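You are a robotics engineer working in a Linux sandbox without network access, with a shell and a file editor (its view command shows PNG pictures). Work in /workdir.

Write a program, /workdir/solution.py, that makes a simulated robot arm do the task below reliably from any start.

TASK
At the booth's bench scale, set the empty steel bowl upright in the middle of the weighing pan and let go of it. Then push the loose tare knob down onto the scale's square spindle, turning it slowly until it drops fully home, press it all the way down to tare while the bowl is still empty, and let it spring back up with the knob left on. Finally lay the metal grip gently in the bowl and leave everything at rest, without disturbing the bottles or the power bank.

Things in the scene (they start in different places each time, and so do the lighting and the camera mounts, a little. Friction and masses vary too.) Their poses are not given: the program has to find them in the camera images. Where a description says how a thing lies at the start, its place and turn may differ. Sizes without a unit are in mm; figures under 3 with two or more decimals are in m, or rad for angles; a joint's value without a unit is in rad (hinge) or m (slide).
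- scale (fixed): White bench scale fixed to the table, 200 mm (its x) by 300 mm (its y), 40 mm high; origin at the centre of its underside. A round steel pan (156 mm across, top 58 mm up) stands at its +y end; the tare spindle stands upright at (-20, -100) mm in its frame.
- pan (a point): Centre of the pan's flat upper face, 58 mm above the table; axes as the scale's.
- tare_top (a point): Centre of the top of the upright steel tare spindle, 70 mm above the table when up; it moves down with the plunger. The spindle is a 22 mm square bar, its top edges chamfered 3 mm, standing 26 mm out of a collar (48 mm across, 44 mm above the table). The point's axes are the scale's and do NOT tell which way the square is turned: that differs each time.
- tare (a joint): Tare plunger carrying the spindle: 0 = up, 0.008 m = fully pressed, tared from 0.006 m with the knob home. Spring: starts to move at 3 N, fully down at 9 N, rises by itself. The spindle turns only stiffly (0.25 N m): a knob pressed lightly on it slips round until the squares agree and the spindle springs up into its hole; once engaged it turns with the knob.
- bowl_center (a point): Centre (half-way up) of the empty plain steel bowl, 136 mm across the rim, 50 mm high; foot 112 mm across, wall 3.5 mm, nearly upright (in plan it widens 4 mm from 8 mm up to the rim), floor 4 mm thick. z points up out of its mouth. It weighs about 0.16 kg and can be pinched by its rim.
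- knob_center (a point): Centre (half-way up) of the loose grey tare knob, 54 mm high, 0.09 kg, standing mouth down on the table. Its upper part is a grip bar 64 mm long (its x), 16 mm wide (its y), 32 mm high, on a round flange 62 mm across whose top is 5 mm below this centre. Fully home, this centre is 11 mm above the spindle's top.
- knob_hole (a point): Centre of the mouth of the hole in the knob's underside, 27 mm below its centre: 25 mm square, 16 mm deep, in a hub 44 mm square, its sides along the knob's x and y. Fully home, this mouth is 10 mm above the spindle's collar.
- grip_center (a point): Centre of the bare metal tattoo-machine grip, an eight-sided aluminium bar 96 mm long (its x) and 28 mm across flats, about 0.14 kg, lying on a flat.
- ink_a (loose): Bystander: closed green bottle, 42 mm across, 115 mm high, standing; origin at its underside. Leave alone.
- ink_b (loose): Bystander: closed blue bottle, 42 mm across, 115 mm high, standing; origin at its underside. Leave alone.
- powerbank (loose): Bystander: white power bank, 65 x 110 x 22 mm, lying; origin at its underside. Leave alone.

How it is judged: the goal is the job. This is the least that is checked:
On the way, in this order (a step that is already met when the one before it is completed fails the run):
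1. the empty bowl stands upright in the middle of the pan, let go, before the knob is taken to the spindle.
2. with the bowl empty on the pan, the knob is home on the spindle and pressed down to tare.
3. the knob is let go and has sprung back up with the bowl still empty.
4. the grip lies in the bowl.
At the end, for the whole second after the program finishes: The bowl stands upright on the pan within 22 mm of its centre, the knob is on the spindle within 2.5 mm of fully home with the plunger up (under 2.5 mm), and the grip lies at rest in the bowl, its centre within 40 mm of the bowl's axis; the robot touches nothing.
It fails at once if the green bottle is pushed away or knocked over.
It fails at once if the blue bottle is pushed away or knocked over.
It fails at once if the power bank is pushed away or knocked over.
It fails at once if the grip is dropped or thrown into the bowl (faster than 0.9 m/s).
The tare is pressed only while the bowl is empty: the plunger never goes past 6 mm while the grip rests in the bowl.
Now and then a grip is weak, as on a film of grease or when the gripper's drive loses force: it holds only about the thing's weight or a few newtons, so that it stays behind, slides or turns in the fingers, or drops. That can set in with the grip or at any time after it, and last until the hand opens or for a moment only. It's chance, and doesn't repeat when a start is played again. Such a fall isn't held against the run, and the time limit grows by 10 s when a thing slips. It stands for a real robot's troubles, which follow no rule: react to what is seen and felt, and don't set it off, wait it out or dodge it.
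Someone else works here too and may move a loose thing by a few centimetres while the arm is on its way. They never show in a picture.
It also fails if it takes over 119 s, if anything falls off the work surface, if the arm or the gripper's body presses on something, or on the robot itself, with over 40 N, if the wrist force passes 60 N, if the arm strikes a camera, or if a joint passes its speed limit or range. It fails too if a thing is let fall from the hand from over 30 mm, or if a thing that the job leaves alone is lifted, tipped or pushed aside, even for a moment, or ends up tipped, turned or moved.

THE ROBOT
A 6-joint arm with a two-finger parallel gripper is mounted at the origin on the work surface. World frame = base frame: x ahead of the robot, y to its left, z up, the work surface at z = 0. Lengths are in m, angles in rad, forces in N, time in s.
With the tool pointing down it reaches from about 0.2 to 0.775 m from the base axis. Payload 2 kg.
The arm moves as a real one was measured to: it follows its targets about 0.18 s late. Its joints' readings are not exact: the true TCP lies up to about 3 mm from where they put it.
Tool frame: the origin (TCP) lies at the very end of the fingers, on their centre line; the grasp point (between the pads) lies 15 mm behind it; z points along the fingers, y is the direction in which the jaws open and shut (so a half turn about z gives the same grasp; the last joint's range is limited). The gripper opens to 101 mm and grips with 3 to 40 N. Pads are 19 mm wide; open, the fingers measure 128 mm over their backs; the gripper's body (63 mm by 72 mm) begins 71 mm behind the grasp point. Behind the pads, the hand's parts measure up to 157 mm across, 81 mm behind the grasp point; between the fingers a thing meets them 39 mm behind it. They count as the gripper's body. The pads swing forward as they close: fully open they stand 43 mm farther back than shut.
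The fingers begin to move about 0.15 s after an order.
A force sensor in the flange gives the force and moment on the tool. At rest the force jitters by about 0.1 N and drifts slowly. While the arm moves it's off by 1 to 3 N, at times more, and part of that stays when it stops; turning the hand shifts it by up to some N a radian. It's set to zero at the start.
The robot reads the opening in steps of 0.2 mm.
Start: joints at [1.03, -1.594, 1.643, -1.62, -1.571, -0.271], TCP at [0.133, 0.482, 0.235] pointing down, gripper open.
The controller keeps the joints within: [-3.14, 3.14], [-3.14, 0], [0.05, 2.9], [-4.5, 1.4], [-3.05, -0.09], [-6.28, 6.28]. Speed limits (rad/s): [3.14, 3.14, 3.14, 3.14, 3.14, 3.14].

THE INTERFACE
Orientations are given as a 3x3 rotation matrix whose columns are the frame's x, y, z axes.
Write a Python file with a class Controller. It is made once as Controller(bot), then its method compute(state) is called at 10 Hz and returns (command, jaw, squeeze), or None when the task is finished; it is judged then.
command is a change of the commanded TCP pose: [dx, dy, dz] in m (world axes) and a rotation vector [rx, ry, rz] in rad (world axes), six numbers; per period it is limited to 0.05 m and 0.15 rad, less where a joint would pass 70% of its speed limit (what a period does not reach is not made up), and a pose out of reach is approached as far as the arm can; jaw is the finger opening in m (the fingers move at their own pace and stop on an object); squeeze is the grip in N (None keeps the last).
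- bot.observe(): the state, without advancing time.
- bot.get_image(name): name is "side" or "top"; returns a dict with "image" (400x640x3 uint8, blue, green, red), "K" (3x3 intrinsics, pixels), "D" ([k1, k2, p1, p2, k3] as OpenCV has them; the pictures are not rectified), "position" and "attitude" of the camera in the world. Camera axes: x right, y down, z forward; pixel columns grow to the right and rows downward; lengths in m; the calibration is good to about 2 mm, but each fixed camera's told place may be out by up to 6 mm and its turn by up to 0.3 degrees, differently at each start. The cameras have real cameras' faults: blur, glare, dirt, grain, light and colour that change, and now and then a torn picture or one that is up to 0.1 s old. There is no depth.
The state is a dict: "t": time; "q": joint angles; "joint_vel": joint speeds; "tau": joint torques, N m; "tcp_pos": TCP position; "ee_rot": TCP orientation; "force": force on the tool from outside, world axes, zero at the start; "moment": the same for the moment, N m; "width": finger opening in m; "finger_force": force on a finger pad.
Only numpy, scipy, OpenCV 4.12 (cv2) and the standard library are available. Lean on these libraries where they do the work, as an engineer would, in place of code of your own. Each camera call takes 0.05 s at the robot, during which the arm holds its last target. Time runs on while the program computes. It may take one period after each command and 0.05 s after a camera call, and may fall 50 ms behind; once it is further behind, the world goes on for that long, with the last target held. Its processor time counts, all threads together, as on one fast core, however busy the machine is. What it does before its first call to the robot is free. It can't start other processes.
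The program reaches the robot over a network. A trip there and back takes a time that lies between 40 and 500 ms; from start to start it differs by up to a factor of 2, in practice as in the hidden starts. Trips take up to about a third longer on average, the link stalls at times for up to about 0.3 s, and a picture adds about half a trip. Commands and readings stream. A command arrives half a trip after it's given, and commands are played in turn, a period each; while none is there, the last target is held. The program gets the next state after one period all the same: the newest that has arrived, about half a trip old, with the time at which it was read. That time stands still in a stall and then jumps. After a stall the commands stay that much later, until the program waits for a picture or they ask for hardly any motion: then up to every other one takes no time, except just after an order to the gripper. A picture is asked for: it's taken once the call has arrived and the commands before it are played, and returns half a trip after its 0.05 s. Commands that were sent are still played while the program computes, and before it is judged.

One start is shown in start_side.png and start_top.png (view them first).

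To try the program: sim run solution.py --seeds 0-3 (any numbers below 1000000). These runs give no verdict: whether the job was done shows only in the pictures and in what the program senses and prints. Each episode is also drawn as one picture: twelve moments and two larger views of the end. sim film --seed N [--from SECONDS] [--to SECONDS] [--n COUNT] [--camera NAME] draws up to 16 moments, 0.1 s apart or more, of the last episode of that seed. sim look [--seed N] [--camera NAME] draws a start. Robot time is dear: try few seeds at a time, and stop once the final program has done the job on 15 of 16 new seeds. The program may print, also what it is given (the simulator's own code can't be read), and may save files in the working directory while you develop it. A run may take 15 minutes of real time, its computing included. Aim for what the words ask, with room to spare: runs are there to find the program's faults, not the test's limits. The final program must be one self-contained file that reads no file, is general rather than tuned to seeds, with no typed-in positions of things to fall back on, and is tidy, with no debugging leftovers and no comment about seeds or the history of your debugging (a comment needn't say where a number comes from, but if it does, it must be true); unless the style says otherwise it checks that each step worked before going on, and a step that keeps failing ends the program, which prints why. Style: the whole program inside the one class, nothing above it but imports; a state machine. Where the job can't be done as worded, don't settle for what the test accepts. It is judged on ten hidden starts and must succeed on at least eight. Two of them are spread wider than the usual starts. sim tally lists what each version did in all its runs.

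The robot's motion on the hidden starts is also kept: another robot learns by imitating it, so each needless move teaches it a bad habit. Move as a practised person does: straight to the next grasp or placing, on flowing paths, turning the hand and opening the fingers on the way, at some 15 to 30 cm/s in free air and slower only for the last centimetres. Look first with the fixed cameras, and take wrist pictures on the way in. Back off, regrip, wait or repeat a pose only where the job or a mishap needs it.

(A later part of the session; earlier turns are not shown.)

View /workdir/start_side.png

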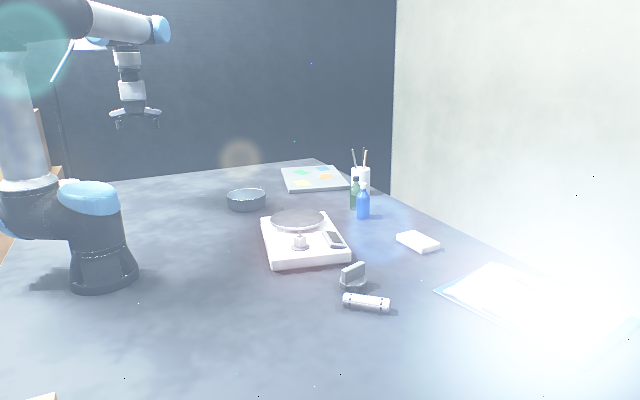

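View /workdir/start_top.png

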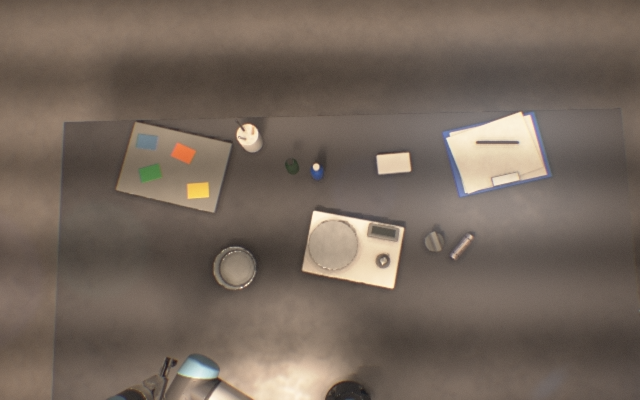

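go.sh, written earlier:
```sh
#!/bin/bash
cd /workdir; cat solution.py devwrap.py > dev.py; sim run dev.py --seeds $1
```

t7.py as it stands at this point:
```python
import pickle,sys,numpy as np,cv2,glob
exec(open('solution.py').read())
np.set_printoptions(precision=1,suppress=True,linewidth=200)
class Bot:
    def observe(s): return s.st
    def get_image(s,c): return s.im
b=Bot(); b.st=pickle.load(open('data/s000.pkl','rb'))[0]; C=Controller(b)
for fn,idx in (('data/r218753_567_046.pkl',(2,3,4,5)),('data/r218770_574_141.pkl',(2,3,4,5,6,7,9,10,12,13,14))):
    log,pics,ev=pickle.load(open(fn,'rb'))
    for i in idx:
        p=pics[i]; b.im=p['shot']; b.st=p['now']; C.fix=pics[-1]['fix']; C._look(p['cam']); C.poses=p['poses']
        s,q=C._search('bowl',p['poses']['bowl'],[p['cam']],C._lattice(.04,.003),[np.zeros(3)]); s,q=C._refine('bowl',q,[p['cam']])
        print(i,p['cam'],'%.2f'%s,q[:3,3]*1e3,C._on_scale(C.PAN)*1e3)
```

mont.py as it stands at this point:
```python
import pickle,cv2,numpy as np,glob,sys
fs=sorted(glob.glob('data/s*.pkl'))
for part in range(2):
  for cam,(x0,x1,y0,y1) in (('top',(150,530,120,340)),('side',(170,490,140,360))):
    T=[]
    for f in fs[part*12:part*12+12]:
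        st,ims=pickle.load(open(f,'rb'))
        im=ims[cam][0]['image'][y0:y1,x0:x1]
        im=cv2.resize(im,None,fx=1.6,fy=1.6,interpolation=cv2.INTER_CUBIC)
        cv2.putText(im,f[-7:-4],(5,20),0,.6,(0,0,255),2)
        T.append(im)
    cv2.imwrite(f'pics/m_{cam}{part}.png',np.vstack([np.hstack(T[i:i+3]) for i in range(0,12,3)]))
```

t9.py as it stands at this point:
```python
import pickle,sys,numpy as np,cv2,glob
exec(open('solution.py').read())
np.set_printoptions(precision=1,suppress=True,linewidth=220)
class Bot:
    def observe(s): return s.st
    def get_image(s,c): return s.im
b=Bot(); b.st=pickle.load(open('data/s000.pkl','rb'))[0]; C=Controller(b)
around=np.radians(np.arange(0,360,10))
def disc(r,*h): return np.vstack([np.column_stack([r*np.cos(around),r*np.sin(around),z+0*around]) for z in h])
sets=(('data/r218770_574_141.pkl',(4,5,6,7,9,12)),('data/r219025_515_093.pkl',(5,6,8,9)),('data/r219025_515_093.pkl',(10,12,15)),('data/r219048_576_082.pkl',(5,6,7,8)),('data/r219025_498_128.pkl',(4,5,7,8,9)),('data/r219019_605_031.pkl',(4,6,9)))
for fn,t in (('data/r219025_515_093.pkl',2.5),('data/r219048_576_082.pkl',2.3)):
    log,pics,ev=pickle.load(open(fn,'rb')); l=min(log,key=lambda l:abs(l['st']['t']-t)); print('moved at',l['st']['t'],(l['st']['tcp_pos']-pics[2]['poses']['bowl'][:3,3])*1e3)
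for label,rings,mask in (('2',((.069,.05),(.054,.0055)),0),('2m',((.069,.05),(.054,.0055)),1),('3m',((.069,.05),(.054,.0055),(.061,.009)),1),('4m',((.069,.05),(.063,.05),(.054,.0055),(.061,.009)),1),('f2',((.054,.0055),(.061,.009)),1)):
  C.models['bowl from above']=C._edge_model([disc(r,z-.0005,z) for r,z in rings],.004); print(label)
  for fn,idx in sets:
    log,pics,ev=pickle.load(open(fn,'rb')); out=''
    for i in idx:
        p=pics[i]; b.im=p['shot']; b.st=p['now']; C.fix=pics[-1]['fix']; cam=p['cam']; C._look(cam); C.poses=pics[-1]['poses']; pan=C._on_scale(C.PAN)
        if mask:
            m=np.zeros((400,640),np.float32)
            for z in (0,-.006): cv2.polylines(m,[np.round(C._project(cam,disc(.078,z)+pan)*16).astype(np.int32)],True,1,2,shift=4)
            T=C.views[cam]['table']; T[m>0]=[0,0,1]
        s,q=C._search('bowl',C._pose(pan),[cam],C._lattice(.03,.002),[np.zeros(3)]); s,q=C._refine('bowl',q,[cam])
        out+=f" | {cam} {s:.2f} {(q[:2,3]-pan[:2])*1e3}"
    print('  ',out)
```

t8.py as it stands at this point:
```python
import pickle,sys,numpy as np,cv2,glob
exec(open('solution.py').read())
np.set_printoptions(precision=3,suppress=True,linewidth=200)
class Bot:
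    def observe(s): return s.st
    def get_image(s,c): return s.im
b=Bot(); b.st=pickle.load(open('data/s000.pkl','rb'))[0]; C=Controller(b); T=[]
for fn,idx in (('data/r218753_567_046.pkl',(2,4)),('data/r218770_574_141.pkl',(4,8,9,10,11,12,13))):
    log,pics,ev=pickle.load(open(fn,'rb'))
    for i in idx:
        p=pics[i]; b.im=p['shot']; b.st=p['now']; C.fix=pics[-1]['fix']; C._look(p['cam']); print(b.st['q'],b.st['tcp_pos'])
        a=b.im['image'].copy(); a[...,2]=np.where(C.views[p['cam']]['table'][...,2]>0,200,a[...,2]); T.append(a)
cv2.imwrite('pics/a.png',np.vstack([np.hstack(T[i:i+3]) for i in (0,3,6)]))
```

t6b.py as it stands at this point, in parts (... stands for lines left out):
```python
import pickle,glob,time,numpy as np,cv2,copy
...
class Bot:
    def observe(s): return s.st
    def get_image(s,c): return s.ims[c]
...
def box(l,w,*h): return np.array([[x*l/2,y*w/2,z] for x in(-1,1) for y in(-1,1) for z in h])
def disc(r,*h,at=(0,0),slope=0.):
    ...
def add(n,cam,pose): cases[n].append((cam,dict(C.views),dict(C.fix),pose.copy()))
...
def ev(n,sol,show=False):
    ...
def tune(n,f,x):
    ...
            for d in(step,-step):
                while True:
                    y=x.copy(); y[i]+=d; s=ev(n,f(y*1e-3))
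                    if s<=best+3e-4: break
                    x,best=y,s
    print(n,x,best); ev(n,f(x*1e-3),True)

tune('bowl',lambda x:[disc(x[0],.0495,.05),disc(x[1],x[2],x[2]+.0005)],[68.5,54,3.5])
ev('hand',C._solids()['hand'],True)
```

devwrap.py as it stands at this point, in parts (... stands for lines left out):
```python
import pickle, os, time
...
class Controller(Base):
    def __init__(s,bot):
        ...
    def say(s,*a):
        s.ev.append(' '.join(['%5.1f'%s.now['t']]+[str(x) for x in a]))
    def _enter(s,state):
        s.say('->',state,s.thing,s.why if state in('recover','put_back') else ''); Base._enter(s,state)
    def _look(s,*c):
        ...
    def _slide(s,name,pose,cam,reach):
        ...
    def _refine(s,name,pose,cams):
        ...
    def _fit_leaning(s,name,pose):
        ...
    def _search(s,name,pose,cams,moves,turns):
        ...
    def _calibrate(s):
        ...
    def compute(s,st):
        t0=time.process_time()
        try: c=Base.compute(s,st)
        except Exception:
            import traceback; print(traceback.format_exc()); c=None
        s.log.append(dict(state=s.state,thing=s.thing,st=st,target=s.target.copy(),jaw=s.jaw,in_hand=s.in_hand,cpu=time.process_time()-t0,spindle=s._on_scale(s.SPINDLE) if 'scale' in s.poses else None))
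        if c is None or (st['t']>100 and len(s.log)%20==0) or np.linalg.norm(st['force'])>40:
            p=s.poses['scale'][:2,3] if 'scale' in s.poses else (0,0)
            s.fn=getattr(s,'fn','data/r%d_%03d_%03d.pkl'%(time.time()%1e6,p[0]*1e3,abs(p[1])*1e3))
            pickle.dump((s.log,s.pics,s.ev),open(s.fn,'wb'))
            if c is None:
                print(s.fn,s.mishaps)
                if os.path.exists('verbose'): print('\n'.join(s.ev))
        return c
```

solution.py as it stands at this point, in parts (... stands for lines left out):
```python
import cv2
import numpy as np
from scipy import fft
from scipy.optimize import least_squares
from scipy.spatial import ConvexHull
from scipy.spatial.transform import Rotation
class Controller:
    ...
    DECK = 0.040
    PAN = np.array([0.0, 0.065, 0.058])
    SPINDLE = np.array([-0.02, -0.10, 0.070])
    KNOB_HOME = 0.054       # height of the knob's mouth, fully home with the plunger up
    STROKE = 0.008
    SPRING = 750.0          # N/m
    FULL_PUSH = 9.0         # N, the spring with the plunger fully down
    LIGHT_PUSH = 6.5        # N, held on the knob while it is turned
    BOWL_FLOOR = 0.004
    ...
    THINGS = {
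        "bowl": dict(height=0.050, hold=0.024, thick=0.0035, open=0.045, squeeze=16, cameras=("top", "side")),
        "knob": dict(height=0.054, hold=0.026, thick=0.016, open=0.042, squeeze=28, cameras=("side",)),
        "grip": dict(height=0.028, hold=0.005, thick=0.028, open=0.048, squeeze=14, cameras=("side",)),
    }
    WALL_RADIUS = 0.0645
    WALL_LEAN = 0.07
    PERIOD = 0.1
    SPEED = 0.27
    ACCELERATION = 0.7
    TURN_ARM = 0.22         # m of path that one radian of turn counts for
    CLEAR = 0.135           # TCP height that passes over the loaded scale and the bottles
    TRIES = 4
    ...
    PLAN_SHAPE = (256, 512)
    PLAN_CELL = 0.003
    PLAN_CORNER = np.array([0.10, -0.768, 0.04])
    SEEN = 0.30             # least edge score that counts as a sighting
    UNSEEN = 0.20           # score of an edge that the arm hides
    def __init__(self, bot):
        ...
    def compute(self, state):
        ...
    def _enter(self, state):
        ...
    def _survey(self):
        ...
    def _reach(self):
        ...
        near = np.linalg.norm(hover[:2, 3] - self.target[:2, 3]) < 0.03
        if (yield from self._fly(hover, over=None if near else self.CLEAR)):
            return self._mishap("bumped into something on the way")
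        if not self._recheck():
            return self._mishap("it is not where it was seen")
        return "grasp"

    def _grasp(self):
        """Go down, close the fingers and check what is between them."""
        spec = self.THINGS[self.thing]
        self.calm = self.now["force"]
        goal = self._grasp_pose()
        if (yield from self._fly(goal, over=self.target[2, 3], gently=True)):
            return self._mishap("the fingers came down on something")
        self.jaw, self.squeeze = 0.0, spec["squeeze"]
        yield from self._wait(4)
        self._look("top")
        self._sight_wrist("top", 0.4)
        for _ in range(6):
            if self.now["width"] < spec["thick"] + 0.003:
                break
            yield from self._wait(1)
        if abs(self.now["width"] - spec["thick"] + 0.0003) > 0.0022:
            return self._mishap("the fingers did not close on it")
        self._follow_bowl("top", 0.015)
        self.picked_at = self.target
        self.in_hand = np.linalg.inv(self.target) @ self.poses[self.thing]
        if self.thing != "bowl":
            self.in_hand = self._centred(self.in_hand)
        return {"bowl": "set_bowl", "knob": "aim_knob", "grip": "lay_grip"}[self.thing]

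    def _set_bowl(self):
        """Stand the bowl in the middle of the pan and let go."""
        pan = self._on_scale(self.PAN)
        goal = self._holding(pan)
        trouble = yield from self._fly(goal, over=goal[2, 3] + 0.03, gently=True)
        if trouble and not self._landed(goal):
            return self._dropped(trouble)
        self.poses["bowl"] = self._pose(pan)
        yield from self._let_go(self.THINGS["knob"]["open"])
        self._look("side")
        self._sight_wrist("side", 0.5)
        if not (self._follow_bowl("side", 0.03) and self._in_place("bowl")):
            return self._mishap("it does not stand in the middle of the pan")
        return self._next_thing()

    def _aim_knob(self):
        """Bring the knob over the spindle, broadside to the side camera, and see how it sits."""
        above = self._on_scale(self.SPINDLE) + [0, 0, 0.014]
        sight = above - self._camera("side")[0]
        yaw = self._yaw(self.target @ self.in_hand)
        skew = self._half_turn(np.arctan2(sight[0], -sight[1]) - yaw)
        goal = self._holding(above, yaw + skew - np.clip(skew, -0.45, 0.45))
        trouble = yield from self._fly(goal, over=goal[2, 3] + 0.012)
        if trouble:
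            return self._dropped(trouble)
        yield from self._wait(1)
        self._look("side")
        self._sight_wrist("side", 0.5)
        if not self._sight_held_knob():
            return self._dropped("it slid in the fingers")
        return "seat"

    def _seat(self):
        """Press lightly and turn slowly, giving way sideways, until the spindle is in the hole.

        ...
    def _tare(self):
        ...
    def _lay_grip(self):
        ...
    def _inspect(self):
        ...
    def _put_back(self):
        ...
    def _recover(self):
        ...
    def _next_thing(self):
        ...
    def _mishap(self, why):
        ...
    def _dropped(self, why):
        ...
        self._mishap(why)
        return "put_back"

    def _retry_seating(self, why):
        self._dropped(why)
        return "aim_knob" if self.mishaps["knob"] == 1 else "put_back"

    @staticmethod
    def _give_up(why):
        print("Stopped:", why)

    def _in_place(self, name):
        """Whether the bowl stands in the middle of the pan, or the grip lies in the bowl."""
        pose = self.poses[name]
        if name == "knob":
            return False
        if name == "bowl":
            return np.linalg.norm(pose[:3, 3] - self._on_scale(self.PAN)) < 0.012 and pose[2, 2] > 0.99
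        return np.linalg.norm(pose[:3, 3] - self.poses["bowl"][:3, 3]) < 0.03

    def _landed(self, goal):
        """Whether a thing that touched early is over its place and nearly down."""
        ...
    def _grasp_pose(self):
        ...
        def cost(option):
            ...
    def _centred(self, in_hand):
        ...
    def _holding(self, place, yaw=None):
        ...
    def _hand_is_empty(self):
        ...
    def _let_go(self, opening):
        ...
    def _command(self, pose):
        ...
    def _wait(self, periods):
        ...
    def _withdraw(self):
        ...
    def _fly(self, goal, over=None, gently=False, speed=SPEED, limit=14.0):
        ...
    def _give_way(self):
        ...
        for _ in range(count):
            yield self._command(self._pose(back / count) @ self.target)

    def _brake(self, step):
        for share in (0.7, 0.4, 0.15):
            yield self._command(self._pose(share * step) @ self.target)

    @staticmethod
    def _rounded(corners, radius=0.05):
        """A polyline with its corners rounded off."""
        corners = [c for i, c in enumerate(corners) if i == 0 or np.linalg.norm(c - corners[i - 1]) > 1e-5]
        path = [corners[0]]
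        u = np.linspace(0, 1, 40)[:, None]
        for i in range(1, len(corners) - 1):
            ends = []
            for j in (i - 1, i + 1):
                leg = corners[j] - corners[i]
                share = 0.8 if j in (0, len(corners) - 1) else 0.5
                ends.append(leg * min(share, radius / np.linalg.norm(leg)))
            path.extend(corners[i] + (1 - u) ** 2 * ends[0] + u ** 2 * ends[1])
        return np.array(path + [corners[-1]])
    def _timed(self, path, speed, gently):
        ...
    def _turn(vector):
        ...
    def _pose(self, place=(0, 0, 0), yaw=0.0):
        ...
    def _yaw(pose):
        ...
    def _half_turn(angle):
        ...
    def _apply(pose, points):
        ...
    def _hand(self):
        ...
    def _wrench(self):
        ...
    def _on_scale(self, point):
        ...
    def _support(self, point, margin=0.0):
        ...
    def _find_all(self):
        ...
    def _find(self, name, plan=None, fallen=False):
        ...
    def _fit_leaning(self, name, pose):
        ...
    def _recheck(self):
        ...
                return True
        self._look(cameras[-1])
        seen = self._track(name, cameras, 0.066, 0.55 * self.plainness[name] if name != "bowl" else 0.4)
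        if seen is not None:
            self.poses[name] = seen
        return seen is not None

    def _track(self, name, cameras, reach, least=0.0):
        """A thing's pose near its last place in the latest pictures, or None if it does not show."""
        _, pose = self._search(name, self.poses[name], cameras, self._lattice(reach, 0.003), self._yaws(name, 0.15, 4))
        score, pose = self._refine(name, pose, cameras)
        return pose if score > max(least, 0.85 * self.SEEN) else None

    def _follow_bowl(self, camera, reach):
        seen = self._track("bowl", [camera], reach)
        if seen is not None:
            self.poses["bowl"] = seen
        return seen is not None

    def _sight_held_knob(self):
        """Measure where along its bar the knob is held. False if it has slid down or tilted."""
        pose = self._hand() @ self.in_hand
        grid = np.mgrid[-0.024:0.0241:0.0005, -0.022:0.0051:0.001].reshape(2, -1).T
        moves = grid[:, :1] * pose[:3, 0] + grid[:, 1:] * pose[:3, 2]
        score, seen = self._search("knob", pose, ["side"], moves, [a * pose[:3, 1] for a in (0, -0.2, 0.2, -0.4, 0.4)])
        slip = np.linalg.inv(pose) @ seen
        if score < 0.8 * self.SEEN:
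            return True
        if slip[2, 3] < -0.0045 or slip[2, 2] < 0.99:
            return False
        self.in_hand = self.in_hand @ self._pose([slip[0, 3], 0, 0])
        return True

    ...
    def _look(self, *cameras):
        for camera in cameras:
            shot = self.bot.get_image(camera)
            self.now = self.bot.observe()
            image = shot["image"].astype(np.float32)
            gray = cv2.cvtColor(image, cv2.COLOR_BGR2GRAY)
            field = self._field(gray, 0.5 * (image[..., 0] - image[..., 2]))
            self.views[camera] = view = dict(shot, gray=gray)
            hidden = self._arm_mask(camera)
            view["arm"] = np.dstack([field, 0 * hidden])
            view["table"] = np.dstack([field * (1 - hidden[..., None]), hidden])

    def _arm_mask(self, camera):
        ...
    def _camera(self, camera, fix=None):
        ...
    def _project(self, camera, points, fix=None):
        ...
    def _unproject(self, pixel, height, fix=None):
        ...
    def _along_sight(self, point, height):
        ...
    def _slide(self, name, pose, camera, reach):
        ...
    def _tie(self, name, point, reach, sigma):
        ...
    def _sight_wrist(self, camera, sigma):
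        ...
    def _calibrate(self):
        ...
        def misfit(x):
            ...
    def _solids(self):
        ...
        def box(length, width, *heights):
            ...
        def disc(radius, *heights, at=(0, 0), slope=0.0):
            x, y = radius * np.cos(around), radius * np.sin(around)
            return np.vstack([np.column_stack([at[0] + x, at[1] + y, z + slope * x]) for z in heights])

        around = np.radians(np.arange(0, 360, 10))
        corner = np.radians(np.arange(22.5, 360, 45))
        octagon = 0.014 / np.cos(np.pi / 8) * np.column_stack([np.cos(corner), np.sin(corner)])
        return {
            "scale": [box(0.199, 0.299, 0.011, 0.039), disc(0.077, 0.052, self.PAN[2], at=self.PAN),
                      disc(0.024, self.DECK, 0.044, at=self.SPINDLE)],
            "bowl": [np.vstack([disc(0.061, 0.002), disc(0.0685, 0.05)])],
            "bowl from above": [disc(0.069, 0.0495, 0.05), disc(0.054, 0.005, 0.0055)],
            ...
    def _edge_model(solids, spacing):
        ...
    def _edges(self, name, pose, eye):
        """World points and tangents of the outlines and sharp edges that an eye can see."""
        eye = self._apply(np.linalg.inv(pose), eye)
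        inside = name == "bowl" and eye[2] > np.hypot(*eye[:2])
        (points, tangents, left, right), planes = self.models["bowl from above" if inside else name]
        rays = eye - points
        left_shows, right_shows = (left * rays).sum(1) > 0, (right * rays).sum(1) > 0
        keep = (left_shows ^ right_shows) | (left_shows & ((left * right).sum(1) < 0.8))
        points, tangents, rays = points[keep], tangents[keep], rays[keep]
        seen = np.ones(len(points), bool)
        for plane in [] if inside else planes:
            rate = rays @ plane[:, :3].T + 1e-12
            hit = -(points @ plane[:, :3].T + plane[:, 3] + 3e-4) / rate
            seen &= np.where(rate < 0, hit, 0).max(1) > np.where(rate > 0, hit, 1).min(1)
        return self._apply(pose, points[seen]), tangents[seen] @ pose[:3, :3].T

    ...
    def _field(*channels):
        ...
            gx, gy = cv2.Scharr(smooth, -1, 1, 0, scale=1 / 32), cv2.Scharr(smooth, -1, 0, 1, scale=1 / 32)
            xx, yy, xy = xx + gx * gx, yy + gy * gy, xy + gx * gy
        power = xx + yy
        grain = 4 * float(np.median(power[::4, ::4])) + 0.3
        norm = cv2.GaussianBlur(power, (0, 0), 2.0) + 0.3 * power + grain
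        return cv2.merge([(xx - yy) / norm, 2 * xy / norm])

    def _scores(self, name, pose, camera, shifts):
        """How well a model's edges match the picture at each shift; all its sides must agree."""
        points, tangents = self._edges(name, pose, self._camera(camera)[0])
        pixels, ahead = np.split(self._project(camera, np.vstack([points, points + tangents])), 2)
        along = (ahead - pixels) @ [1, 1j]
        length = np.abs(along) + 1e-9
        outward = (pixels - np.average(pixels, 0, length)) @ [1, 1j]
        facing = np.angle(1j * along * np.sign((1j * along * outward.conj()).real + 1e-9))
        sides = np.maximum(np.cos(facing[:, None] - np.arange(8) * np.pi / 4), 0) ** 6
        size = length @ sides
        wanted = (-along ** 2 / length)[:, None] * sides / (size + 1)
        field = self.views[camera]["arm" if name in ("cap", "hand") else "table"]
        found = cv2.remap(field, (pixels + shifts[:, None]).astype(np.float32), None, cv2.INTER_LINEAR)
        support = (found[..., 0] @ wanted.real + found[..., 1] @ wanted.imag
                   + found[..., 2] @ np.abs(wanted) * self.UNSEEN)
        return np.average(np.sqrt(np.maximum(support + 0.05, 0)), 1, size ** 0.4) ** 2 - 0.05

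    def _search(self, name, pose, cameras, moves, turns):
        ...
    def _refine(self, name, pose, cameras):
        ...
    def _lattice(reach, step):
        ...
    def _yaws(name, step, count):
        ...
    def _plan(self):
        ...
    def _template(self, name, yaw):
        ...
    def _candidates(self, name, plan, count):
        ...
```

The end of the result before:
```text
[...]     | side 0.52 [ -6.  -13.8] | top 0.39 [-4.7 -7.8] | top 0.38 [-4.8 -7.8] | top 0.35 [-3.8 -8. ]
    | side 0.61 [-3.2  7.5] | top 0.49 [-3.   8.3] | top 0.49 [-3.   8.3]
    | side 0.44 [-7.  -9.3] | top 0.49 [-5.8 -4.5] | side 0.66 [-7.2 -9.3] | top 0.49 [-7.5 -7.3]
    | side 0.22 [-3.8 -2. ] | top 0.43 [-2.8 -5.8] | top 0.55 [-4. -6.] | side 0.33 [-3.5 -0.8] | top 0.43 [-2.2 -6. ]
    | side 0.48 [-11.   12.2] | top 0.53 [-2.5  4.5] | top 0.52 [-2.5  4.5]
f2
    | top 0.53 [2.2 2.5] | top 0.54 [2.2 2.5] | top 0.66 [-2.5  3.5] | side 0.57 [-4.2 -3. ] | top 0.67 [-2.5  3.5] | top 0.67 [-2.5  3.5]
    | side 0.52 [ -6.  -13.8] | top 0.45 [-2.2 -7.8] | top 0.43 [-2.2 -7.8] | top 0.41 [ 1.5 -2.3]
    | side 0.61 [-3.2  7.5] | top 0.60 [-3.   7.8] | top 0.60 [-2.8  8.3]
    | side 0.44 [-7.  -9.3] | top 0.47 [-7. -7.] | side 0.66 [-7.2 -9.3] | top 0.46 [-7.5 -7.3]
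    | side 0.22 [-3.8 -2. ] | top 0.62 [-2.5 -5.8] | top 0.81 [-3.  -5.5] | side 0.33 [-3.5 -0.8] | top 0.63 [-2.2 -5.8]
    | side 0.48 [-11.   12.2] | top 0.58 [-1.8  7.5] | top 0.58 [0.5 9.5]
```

```bash
cd /workdir; cat > t10.py <<'E'
import pickle,sys,numpy as np,cv2,glob
exec(open('solution.py').read())
class Bot:
    def observe(s): return s.st
    def get_image(s,c): return s.ims[c]
b=Bot(); b.st=pickle.load(open('data/s000.pkl','rb'))[0]; C=Controller(b); T=[]
def crop(p,f=5):
    c=C._project('top',p+[0,0,.03])[0]; a=cv2.resize(cv2.getRectSubPix(C.views['top']['gray'],(61,61),tuple(c)),None,fx=f,fy=f,interpolation=cv2.INTER_CUBIC)
    return cv2.normalize(a,None,0,255,cv2.NORM_MINMAX).astype(np.uint8)
for fn in sorted(glob.glob('data/s*.pkl'))[:18]:
    b.st,ims=pickle.load(open(fn,'rb')); b.ims={c:ims[c][0] for c in ims}
    C.fix={"top": np.zeros(6), "side": np.zeros(6)}; C.poses={}; C._look('top','side'); C._find_all(); T.append(crop(C.poses['bowl'][:3,3]))
for fn,i in (('data/r218770_574_141.pkl',9),('data/r219025_515_093.pkl',6),('data/r219025_515_093.pkl',12),('data/r219048_576_082.pkl',6),('data/r219025_498_128.pkl',7),('data/r219019_605_031.pkl',6)):
    log,pics,ev=pickle.load(open(fn,'rb')); p=pics[i]; b.ims={'top':p['shot']}; b.st=p['now']; C.fix=p['fix']; C._look('top'); C.poses=p['poses']; T.append(crop(C._on_scale(C.PAN)))
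cv2.imwrite('pics/a.png',np.vstack([np.hstack(T[i:i+6]) for i in range(0,24,6)]))
E
python3 t10.py
```

View /workdir/pics/a.png

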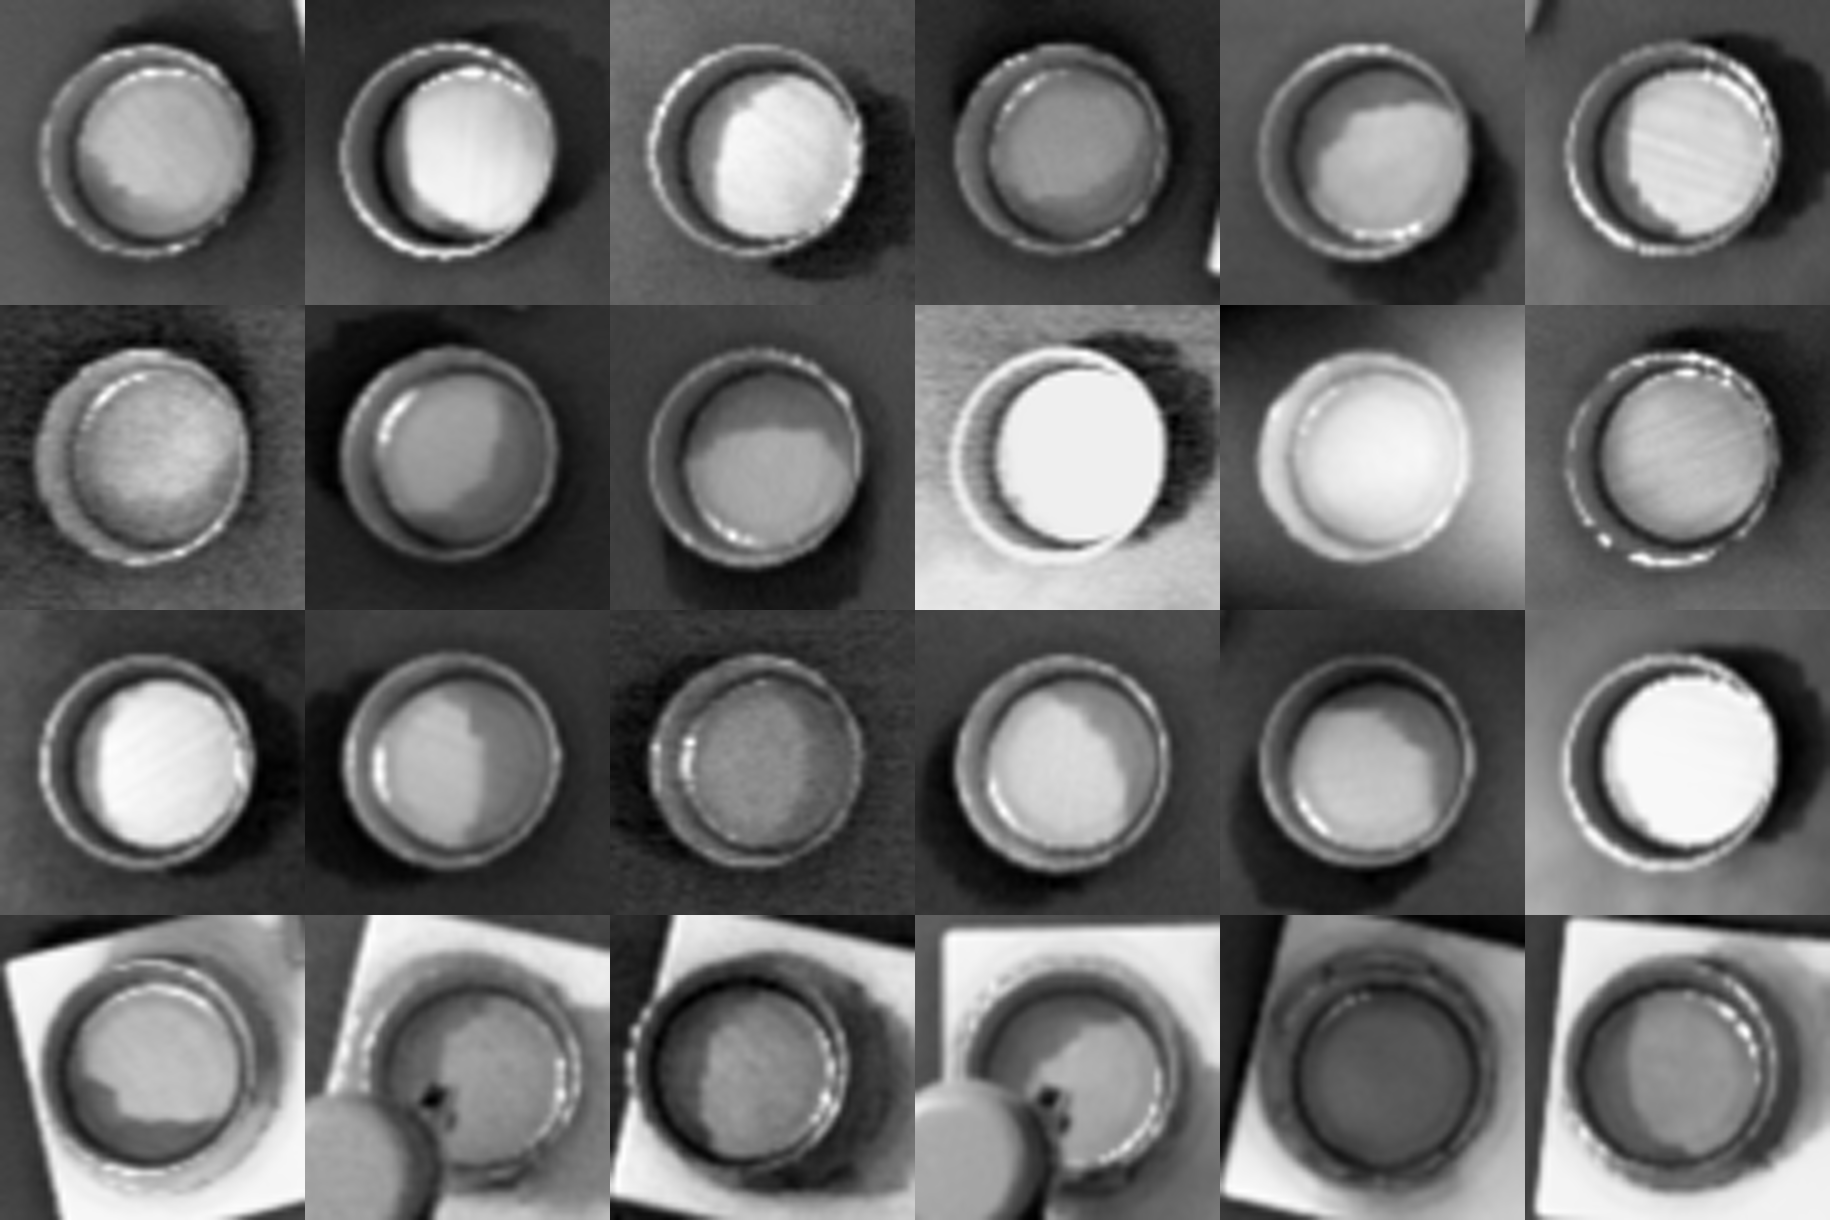

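```bash
cd /workdir; python3 - <<'E'
s=open('solution.py').read()
def rep(a,b,n=1):
    global s
    assert s.count(a)>=1,a
    s=s.replace(a,b)
rep('''            view["arm"] = np.dstack([field, 0 * hidden])
            view["table"] = np.dstack([field * (1 - hidden[..., None]), hidden])
''','''            field = np.dstack([field, self._lines(gray)])
            view["arm"] = np.dstack([field, 0 * hidden])
            view["table"] = np.dstack([field * (1 - hidden[..., None]), hidden])
''')
rep('''    def _scores(self''','''    @staticmethod
    def _lines(gray):
        """Thin lines at each pixel, whatever the local contrast: positive if bright, negative if dark."""
        detail = cv2.GaussianBlur(gray, (0, 0), 0.7) - cv2.GaussianBlur(gray, (0, 0), 1.6)
        power = detail * detail
        grain = 4 * float(np.median(power[::4, ::4])) + 0.1
        return detail / np.sqrt(0.7 * cv2.GaussianBlur(power, (0, 0), 2.0) + 0.3 * power + grain)

    def _scores(self''')
rep('''        support = (found[..., 0] @ wanted.real + found[..., 1] @ wanted.imag
                   + found[..., 2] @ np.abs(wanted) * self.UNSEEN)
''','''        if name == "bowl" and camera == "top":
            shade = np.sign((points - pose[:3, 3]) @ pose[:3, 2] - 0.025)
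            support = found[..., 2] @ (np.abs(wanted) * shade[:, None])
        else:
            support = found[..., 0] @ wanted.real + found[..., 1] @ wanted.imag
        support += self.UNSEEN * found[..., 3] @ np.abs(wanted)
''')
open('solution.py','w').write(s)
s=open('t9.py').read()
a=s.index("for label,rings,mask in"); b=s.index("\n",a)
s=s[:a]+"for label,rings,mask in (('a',((.0663,.05),(.0575,.007)),0),('b',((.0663,.05),(.056,.007)),0),('c',((.0663,.05),(.059,.007)),0)):"+s[b:]
open('t9.py','w').write(s)
s=open('t6b.py').read()
s=s[:s.index("tune('bowl'")]+"tune('bowl',lambda x:[disc(x[0],x[3]-.0005,x[3]),disc(x[1],x[2],x[2]+.0005)],[66.3,57.5,7,50])"
s=s.replace("C=Controller(b);","C=Controller(b); C.models['bowl from above']=C._edge_model([disc(.0663,.0495,.05),disc(.0575,.007,.0075)],.004);")
open('t6b.py','w').write(s)
E
export OMP_NUM_THREADS=1 OPENBLAS_NUM_THREADS=1; python3 t9.py; python3 t6b.py
```

```text
moved at 2.4667 [-124.    34.4  153.7]
moved at 2.2833 [-211.5   40.8  200.8]
a
    | top 0.49 [-0.2  2.5] | top 0.50 [-0.2  2.5] | top 0.72 [-1.   2.8] | side 0.59 [-4.8 -4.3] | top 0.72 [-1.   2.8] | top 0.72 [-1.   2.8]
    | side 0.76 [ -7.  -17.3] | top 0.38 [ -5.  -10.8] | top 0.30 [ -4.8 -10.5] | top 0.45 [ -5.  -10.5]
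    | side 0.74 [-3.5  7. ] | top 0.63 [-1.2 13.3] | top 0.62 [-1.2 13.3]
    | side 0.66 [ -8.  -11.8] | top 0.36 [-3.8 -3.5] | side 0.87 [ -8.  -11.3] | top 0.41 [-4.5 -3.5]
    | side 0.24 [-3.8 -2. ] | top 0.44 [-5.2 -6.3] | top 0.52 [-4.5 -6.3] | side 0.33 [-3.8 -1. ] | top 0.50 [-4.8 -6.8]
    | side 0.53 [-2.   8.5] | top 0.66 [-2.   4.5] | top 0.66 [-2.   4.5]
b
    | top 0.37 [-1.2  2.5] | top 0.37 [-1.2  2.5] | top 0.56 [-1.5  2.8] | side 0.59 [-4.8 -4.3] | top 0.56 [-1.5  2.8] | top 0.57 [-1.5  2.8]
    | side 0.76 [ -7.  -17.3] | top 0.25 [ 14.  -11.5] | top 0.24 [ 9. -9.] | top 0.30 [ -4.5 -10.8]
    | side 0.74 [-3.5  7. ] | top 0.46 [-1.5 13.5] | top 0.44 [-1.5 13.5]
    | side 0.66 [ -8.  -11.8] | top 0.35 [ 6.8 -2.5] | side 0.87 [ -8.  -11.3] | top 0.36 [ 6.8 -2.5]
    | side 0.24 [-3.8 -2. ] | top 0.36 [-5.5 -6.5] | top 0.41 [-5.  -6.5] | side 0.33 [-3.8 -1. ] | top 0.44 [-5.5 -7. ]
    | side 0.53 [-2.   8.5] | top 0.48 [-2.   4.8] | top 0.48 [-2.   4.8]
c
    | top 0.51 [-0.5  2.8] | top 0.52 [-0.5  2.8] | top 0.76 [-1.   2.8] | side 0.59 [-4.8 -4.3] | top 0.76 [-1.   2.8] | top 0.76 [-1.   2.8]
    | side 0.76 [ -7.  -17.3] | top 0.46 [ -5.  -10.3] | top 0.41 [ -5.5 -10.3] | top 0.51 [ -5.2 -10. ]
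    | side 0.74 [-3.5  7. ] | top 0.69 [-1.  13.8] | top 0.69 [-1.  13.8]
    | side 0.66 [ -8.  -11.8] | top 0.43 [-5.  -3.3] | side 0.87 [ -8.  -11.3] | top 0.47 [-4.8 -3. ]
    | side 0.24 [-3.8 -2. ] | top 0.44 [-5.2 -5.8] | top 0.51 [-4.2 -6.3] | side 0.33 [-3.8 -1. ] | top 0.50 [-5.2 -6.3]
    | side 0.53 [-2.   8.5] | top 0.70 [-1.8  4.8] | top 0.70 [-1.8  4.8]
bowl 0.6904063783480942
bowl [65.8 57.5 21.  43.5] 0.7957694036221911
[[ 0.61  0.5   0.67  0.91  0.59  0.63  0.67  0.94  0.78  0.61  0.78  0.69  0.81  1.01  0.95  1.05  0.96  0.6   1.1   0.84  0.93  0.91  0.61  0.98]
 [-0.1  -0.9  -0.3   0.   -0.6   0.2  -0.6  -0.5  -0.3  -0.6  -0.3   0.1   0.    0.1   0.    0.1   0.   -0.4   0.   -0.8   0.1   0.1   0.    0.2 ]
 [ 0.1  -0.3  -0.2  -0.1  -0.2  -0.2  -0.1  -0.4   0.   -0.4  -0.1  -0.1  -0.1  -0.1   0.    0.2   0.1   0.1   0.   -0.2  -0.1   0.   -0.1   0.  ]]
```

```bash
cd /workdir; python3 - <<'E'
s=open('solution.py').read()
def rep(a,b,n=1):
    global s
    assert s.count(a)>=1,a
    s=s.replace(a,b)
rep('[disc(0.069, 0.0495, 0.05), disc(0.054, 0.005, 0.0055)]','[disc(0.066, 0.0485, 0.049), disc(0.0585, 0.011, 0.0115)]')
rep('''            "bowl": [np.vstack''','''            "spindle": [disc(0.0235, self.DECK, 0.044, at=self.SPINDLE), disc(0.0135, 0.044, 0.068, at=self.SPINDLE)],
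            "bowl": [np.vstack''')
open('solution.py','w').write(s)
E
cat > t11.py <<'E'
import pickle,sys,numpy as np,cv2,glob
exec(open('solution.py').read())
np.set_printoptions(precision=2,suppress=True,linewidth=220)
class Bot:
    def observe(s): return s.st
    def get_image(s,c): return s.ims[c]
b=Bot(); b.st=pickle.load(open('data/s000.pkl','rb'))[0]; C=Controller(b); T=[]; R=[]
for fn in sorted(glob.glob('data/s*.pkl')):
    b.st,ims=pickle.load(open(fn,'rb')); b.ims={c:ims[c][0] for c in ims}
    C.fix={"top": np.zeros(6), "side": np.zeros(6)}; C.poses={}; C._look('top','side'); m=C._find_all(); P=C.poses['scale']
    r=[]
    for n,c in (('scale','side'),('spindle','side'),('spindle','top')):
        s,sh=C._slide(n,P,c,3); r+=[s,*sh]
    print(fn[-7:-4],m,np.array(r),np.array(list(C.plainness.values())),C.poses['bowl'][:2,3]); R.append(r)
    c=C._project('side',C._on_scale(C.SPINDLE)-[0,0,.015])[0].round(); f=8
    a=cv2.resize(cv2.getRectSubPix(C.views['side']['gray'],(31,31),tuple(c)),None,fx=f,fy=f,interpolation=cv2.INTER_CUBIC); a=cv2.cvtColor(cv2.normalize(a,None,0,255,cv2.NORM_MINMAX).astype(np.uint8),cv2.COLOR_GRAY2BGR)
    for u in C._project('side',C._edges('spindle',P,C._camera('side')[0])[0])+r[4:6]: cv2.circle(a,tuple(np.round((u-c+15.5)*f-.5).astype(int)),1,(0,0,255),-1)
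    T.append(a)
print(np.mean(R,0),np.std(R,0))
cv2.imwrite('pics/a.png',np.vstack([np.hstack(T[i:i+8]) for i in range(0,24,8)]))
E
export OMP_NUM_THREADS=1 OPENBLAS_NUM_THREADS=1; python3 t11.py
```

View /workdir/pics/a.png

```text
000 None [ 0.73  0.1   0.1   0.65  0.1   0.2   0.83  0.   -0.1 ] [0.62 0.71 0.48] [0.48 0.39]
001 None [ 0.85 -0.1   0.1   0.63 -0.1   0.3   0.83  0.3   0.1 ] [0.69 0.74 0.58] [0.52 0.48]
002 None [ 0.82  0.1   0.    0.51 -0.1   0.4   0.81  0.4   0.1 ] [0.68 0.86 0.6 ] [0.51 0.38]
003 None [ 0.81  0.1   0.1   0.53  0.6  -0.1   0.87 -0.4  -0.2 ] [0.63 0.6  0.5 ] [0.51 0.39]
004 None [ 0.8  -0.2   0.    0.54  0.    0.3   0.77 -0.1   0.3 ] [0.6  0.93 0.54] [0.42 0.43]
005 None [ 0.71  0.   -0.1   0.52 -0.6  -0.1   0.86  0.1  -0.1 ] [0.7  0.85 0.66] [0.54 0.32]
006 None [ 0.84  0.   -0.1   0.62 -0.5   0.4   0.85 -0.1  -0.1 ] [0.57 0.68 0.4 ] [0.44 0.48]
007 None [ 0.73 -0.1   0.    0.73 -0.3   0.3   0.8  -0.3  -0.3 ] [0.6  0.88 0.49] [0.52 0.46]
008 None [ 0.84 -0.1   0.    0.49 -0.3   0.    0.78 -0.1   0.2 ] [0.66 0.8  0.54] [0.4  0.42]
009 None [ 0.82 -0.1   0.    0.69  0.    0.2   0.78  0.8  -0.4 ] [0.65 0.77 0.62] [0.43 0.51]
010 None [ 0.91  0.   -0.1   0.59  0.5   0.1   0.13 -0.2  -0.2 ] [0.55 0.83 0.49] [0.45 0.44]
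011 None [ 0.79  0.    0.    0.56  0.    0.1   0.84 -0.1  -0.3 ] [0.69 0.82 0.45] [0.36 0.33]
012 None [ 0.81 -0.1   0.1   0.68  0.2   0.4   0.82  0.4   0.  ] [0.88 0.7  0.6 ] [0.48 0.28]
013 None [ 0.86  0.    0.1   0.62  0.1  -0.1   0.83 -0.3   0.2 ] [0.77 0.78 0.54] [0.48 0.37]
014 None [ 0.81  0.    0.    0.68  0.1   0.2   0.8  -0.4   0.2 ] [0.69 0.74 0.49] [0.46 0.37]
015 None [ 0.92  0.   -0.1   0.68  0.1   0.1   0.81  0.1   0.1 ] [0.92 0.69 0.46] [0.38 0.32]
016 None [ 0.82  0.    0.    0.7  -0.2   0.2   0.77  0.4   0.3 ] [0.85 0.56 0.48] [0.54 0.31]
017 None [ 0.66  0.1   0.    0.54 -0.2   0.2   0.8   0.1  -0.2 ] [0.65 0.63 0.46] [0.41 0.4 ]
018 None [ 0.82 -0.1   0.    0.73 -0.2   0.2   0.83  0.3  -0.5 ] [1.   0.86 0.51] [0.5  0.27]
019 None [ 0.76  0.    0.    0.67 -0.3   0.1   0.85 -0.5   0.1 ] [0.6  0.74 0.44] [0.49 0.48]
020 None [ 0.81  0.    0.    0.64  0.    0.1   0.69  0.1  -0.6 ] [0.73 0.81 0.52] [0.57 0.3 ]
021 None [ 0.7  -0.1   0.    0.67  0.1   0.2   0.77  0.3   0.5 ] [0.98 0.66 0.44] [0.46 0.3 ]
022 None [ 0.9   0.    0.    0.58 -0.1   0.2   0.82  0.1   0.2 ] [0.72 0.8  0.55] [0.51 0.3 ]
023 None [ 0.85 -0.1   0.    0.61  0.3   0.3   0.75  0.    0.4 ] [0.87 0.8  0.55] [0.43 0.35]
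[ 0.81 -0.02  0.    0.62 -0.03  0.18  0.78  0.04 -0.01] [0.06 0.08 0.06 0.07 0.27 0.15 0.14 0.31 0.28]
```

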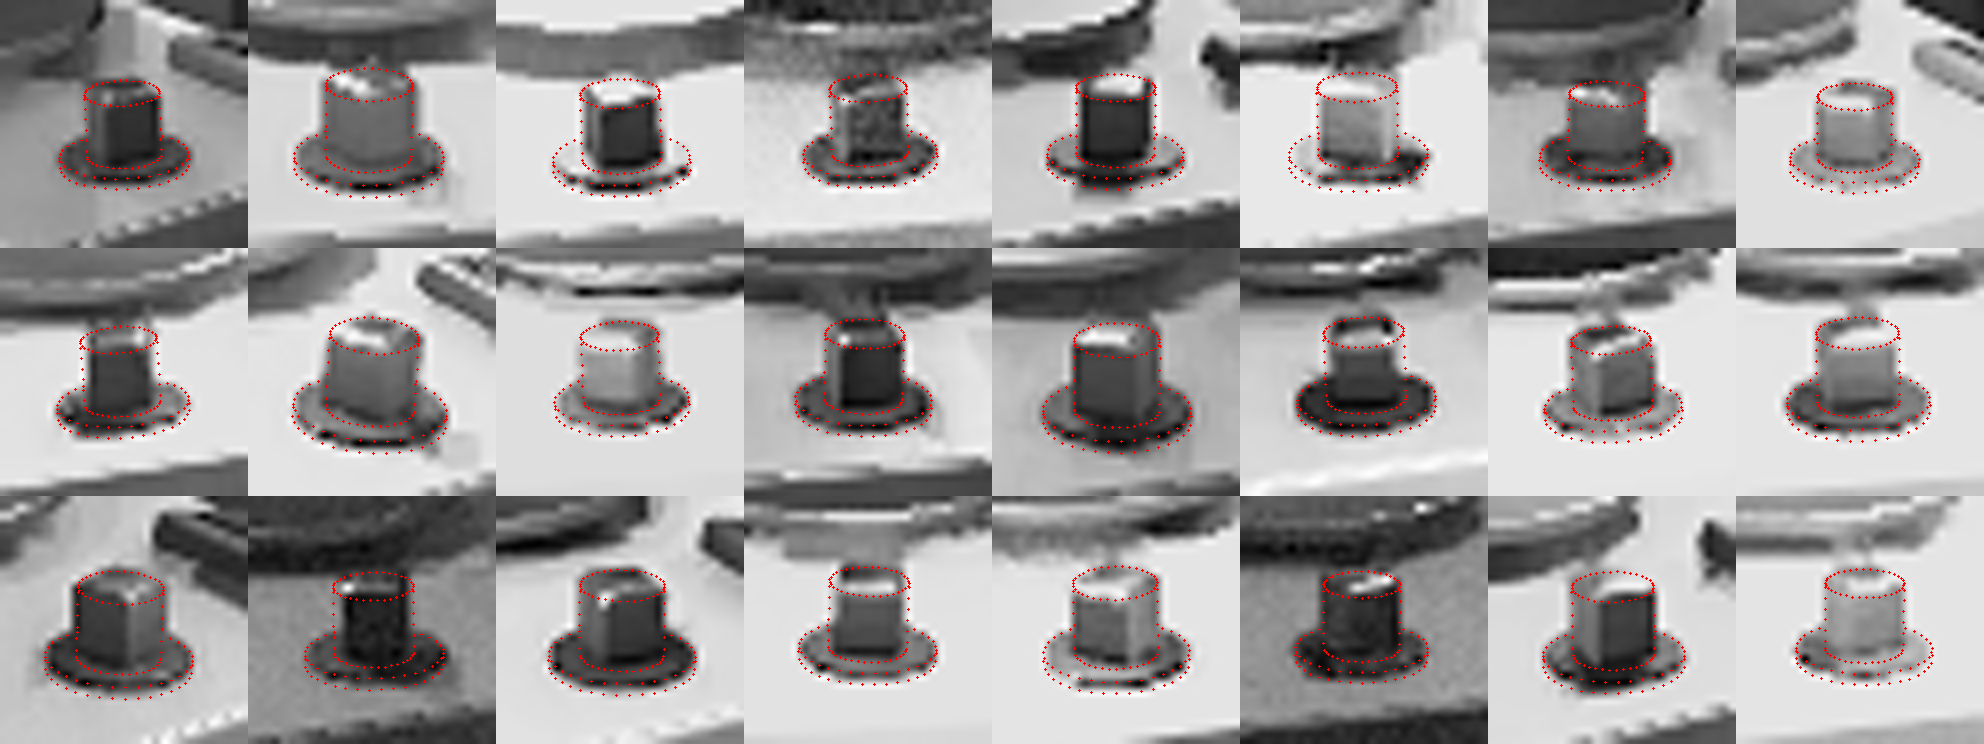

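```bash
cd /workdir; python3 - <<'E'
s=open('solution.py').read()
def rep(a,b,n=1):
    global s
    assert s.count(a)>=1,a
    s=s.replace(a,b)
def between(a,b,new):
    global s
    i=s.index(a); j=s.index(b,i); s=s[:i]+new+s[j:]
rep('''            "spindle": [disc(0.0235, self.DECK, 0.044, at=self.SPINDLE), disc(0.0135, 0.044, 0.068, at=self.SPINDLE)],
''','')
rep('"bowl from above": [disc','"rings": [disc')
rep('''        eye = self._apply(np.linalg.inv(pose), eye)
        inside = name == "bowl" and eye[2] > np.hypot(*eye[:2])
        (points, tangents, left, right), planes = self.models["bowl from above" if inside else name]
        rays = eye - points
''','''        (points, tangents, left, right), planes = self.models[name]
        rays = self._apply(np.linalg.inv(pose), eye) - points
''')
rep('for plane in [] if inside else planes:','for plane in [] if name == "rings" else planes:')
rep('''        points, tangents = self._edges(name, pose, self._camera(camera)[0])
''','''        if name == "bowl" and camera == "top":
            name = "rings"      # from above, a bright rim and a dark line around the floor
        points, tangents = self._edges(name, pose, self._camera(camera)[0])
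''')
rep('''        if name == "bowl" and camera == "top":
            shade''','''        if name == "rings":
            shade''')
between('    def _grasp(self)','    def _aim_knob','''    def _grasp(self):
        """Go down, close the fingers and check what is between them."""
        spec = self.THINGS[self.thing]
        self.calm = self.now["force"]
        if (yield from self._fly(self._grasp_pose(), over=self.target[2, 3], gently=True)):
            return self._mishap("the fingers came down on something")
        self.jaw, self.squeeze = 0.0, spec["squeeze"]
        yield from self._wait(3)
        if self.thing != "bowl":
            self._look("top")
            self._sight_wrist("top", 0.4)
            self._follow_bowl(0.015)
        for _ in range(10):
            if self.now["width"] < spec["thick"] + 0.005:
                break
            yield from self._wait(1)
        if not -0.0024 < self.now["width"] - spec["thick"] < 0.005:
            return self._mishap("the fingers did not close on it")
        self.picked_at = self.target
        self.in_hand = np.linalg.inv(self.target) @ self.poses[self.thing]
        if self.thing != "bowl":
            self.in_hand = self._centred(self.in_hand)
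        return {"bowl": "aim_bowl", "knob": "aim_knob", "grip": "lay_grip"}[self.thing]

    def _aim_bowl(self):
        """Bring the bowl over the pan and see how far it has swung in the pinch."""
        goal = self._holding(self._on_scale(self.PAN) + [0, 0, 0.018])
        trouble = yield from self._fly(goal, over=goal[2, 3] + 0.012)
        if trouble:
            return self._dropped(trouble)
        yield from self._wait(1)
        self._look("top")
        self._sight_wrist("top", 0.7)
        seen = self._track("bowl", ["top"], 0.021, near=self._hand() @ self.in_hand)
        if seen is not None:
            self.in_hand = np.linalg.inv(self._hand()) @ seen
        return "set_bowl"

    def _set_bowl(self):
        """Stand the bowl in the middle of the pan and let go."""
        pan = self._on_scale(self.PAN)
        goal = self._holding(pan)
        trouble = yield from self._fly(goal, over=goal[2, 3] + 0.012, gently=True)
        if trouble and not self._landed(goal):
            return self._dropped(trouble)
        self.poses["bowl"] = self._pose(pan)
        yield from self._let_go(self.THINGS["knob"]["open"])
        self._look("top")
        self._sight_wrist("top", 0.4)
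        if not (self._follow_bowl(0.03) and self._in_place("bowl")):
            return self._mishap("it does not stand in the middle of the pan")
        return self._next_thing()

''')
between('    def _track(self','    def _sight_held_knob','''    def _track(self, name, cameras, reach, least=0.0, near=None):
        """A thing's pose near its last place in the latest pictures, or None if it does not show."""
        near = self.poses[name] if near is None else near
        _, pose = self._search(name, near, cameras, self._lattice(reach, 0.003), self._yaws(name, 0.15, 4))
        score, pose = self._refine(name, pose, cameras)
        return pose if score > max(least, 0.85 * self.SEEN) else None

    def _follow_bowl(self, reach):
        seen = self._track("bowl", ["top"], reach)
        if seen is not None:
            self.poses["bowl"] = seen
        return seen is not None

''')
rep('''        yield from self._wait(1)
        self._look("side")''','''        yield from self._wait(1)
        self._look("side")''')
open('solution.py','w').write(s)
s=open('devwrap.py').read()
s=s.replace("s.say('->'","""
        if state=='tare': s.say('   SEAT err',(((s._hand()@s.in_hand)[:2,3]-s._on_scale(s.SPINDLE)[:2])*1e3).round(1))
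        s.say('->'""").replace("def _enter(s,state):\n        \n","def _enter(s,state):\n")
s=s.replace("print(s.fn,s.mishaps)","print(s.fn,s.mishaps,'bowl off',((s.poses['bowl'][:3,3]-s._on_scale(s.PAN))*1e3).round(1) if 'bowl' in s.poses else '')")
s=s.replace("if os.path.exists('verbose'): print('\\n'.join(s.ev))","print('\\n'.join(e for e in s.ev if os.path.exists('verbose') or any(k in e for k in('held','SEAT','recover','put_back','lean')) or ('fit' in e and float(e[:5])>s.log[-1]['st']['t']-1)))")
open('devwrap.py','w').write(s)
E
rm verbose; ./go.sh 0,3,4,6
```

```text
seed 0: ran (33.08 s, 1.18 s of it while the program computed)
  peaks (forces smoothed over 0.04 s; joint_speed as a share of its limit): {'wrist_N': 23.11, 'joint_speed': 0.23}
  printed:
    Done.
    data/r219351_568_044.pkl {'bowl': 0, 'knob': 0, 'grip': 0} bowl off [-0.8 -2.   0. ]
     16.1    held 0.37 [2. 0. 0.] tilt -0.00
     20.4    SEAT err [3.4 3.4]
     31.6    fit bowl ['top'] 0.75 [0.5828 0.0167 0.058 ] d [0.  0.3 0. ] dyaw 0.00
     31.6    fit knob ['side'] 0.47 [ 0.5264 -0.1365  0.054 ] d [0.8 0.8 0. ] dyaw 0.01
     31.6    fit grip ['top'] 0.51 [0.5768 0.0147 0.062 ] d [-6.  -1.8  0. ] dyaw -0.03
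seed 3: ran (39.02 s, 1.07 s of it while the program computed)
  peaks (forces smoothed over 0.04 s; joint_speed as a share of its limit): {'wrist_N': 27.46, 'joint_speed': 0.34}; upsets: ['bowl was moved 25 mm at 2.3 s']
  printed:
    Done.
    data/r219357_575_081.pkl {'bowl': 0, 'knob': 0, 'grip': 0} bowl off [-6.7 -3.5  0. ]
     16.8    held 0.57 [-3.  0.  2.] tilt -0.00
     21.9    SEAT err [3.4 1.5]
     37.5    fit bowl ['top'] 0.79 [0.567  0.1434 0.058 ] d [0.2 0.  0. ] dyaw -0.00
     37.5    fit knob ['side'] 0.52 [ 0.5604 -0.0172  0.054 ] d [0.8 1.5 0. ] dyaw 0.00
     37.5    fit grip ['top'] 0.53 [0.569  0.1347 0.062 ] d [ 2.2 -8.8  0. ] dyaw -0.01
seed 4: ran (35.08 s, 0.84 s of it while the program computed)
  peaks (forces smoothed over 0.04 s; joint_speed as a share of its limit): {'wrist_N': 21.89, 'joint_speed': 0.37}
  printed:
    Done.
    data/r219356_498_126.pkl {'bowl': 0, 'knob': 0, 'grip': 0} bowl off [ 0.1 -2.8  0. ]
     16.0    held 0.35 [ 2.5 -0.   0. ] tilt 0.00
     21.1    SEAT err [1.8 2.2]
     33.6    fit bowl ['top'] 0.73 [0.5117 0.1879 0.058 ] d [-0.2  0.5  0. ] dyaw -0.00
     33.6    fit knob ['side'] 0.34 [0.4586 0.0298 0.054 ] d [-0.2 -2.7  0. ] dyaw -0.03
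     33.6    fit grip ['top'] 0.57 [0.5147 0.1896 0.062 ] d [2.8 2.3 0. ] dyaw 0.00
seed 6: ran (59.35 s, 1.1 s of it while the program computed)
  peaks (forces smoothed over 0.04 s; joint_speed as a share of its limit): {'wrist_N': 31.23, 'joint_speed': 0.38}
  printed:
    knob: it does not drop onto the spindle
    knob: it does not go all the way down
    Done.
    data/r219403_614_113.pkl {'bowl': 0, 'knob': 2, 'grip': 0} bowl off [ 1.5 -2.4  0. ]
     16.8    held 0.26 [-2.  0.  4.] tilt 0.00
     29.7    held 0.32 [ 2. -0.  5.] tilt 0.00
     32.0    SEAT err [1.3 0.3]
     32.7 -> put_back knob it does not go all the way down
     36.0 -> recover knob it does not go all the way down
     42.8    held 0.36 [ 2.5  0.  -1. ] tilt 0.00
     45.6    SEAT err [0.2 1.9]
     57.8    fit bowl ['top'] 0.70 [0.6193 0.1766 0.058 ] d [-0.2  0.3  0. ] dyaw 0.00
     57.8    fit knob ['side'] 0.46 [0.5872 0.0141 0.054 ] d [-2. -1.  0.] dyaw -0.13
     57.8    fit grip ['top'] 0.62 [0.6258 0.1771 0.062 ] d [6.2 0.8 0. ] dyaw -0.01
seed 0 drawn, picture: /workdir/pics/film_35_0.png
seed 3 drawn, picture: /workdir/pics/film_35_3.png
seed 4 drawn, picture: /workdir/pics/film_35_4.png
seed 6 drawn, picture: /workdir/pics/film_35_6.png
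4 run
```

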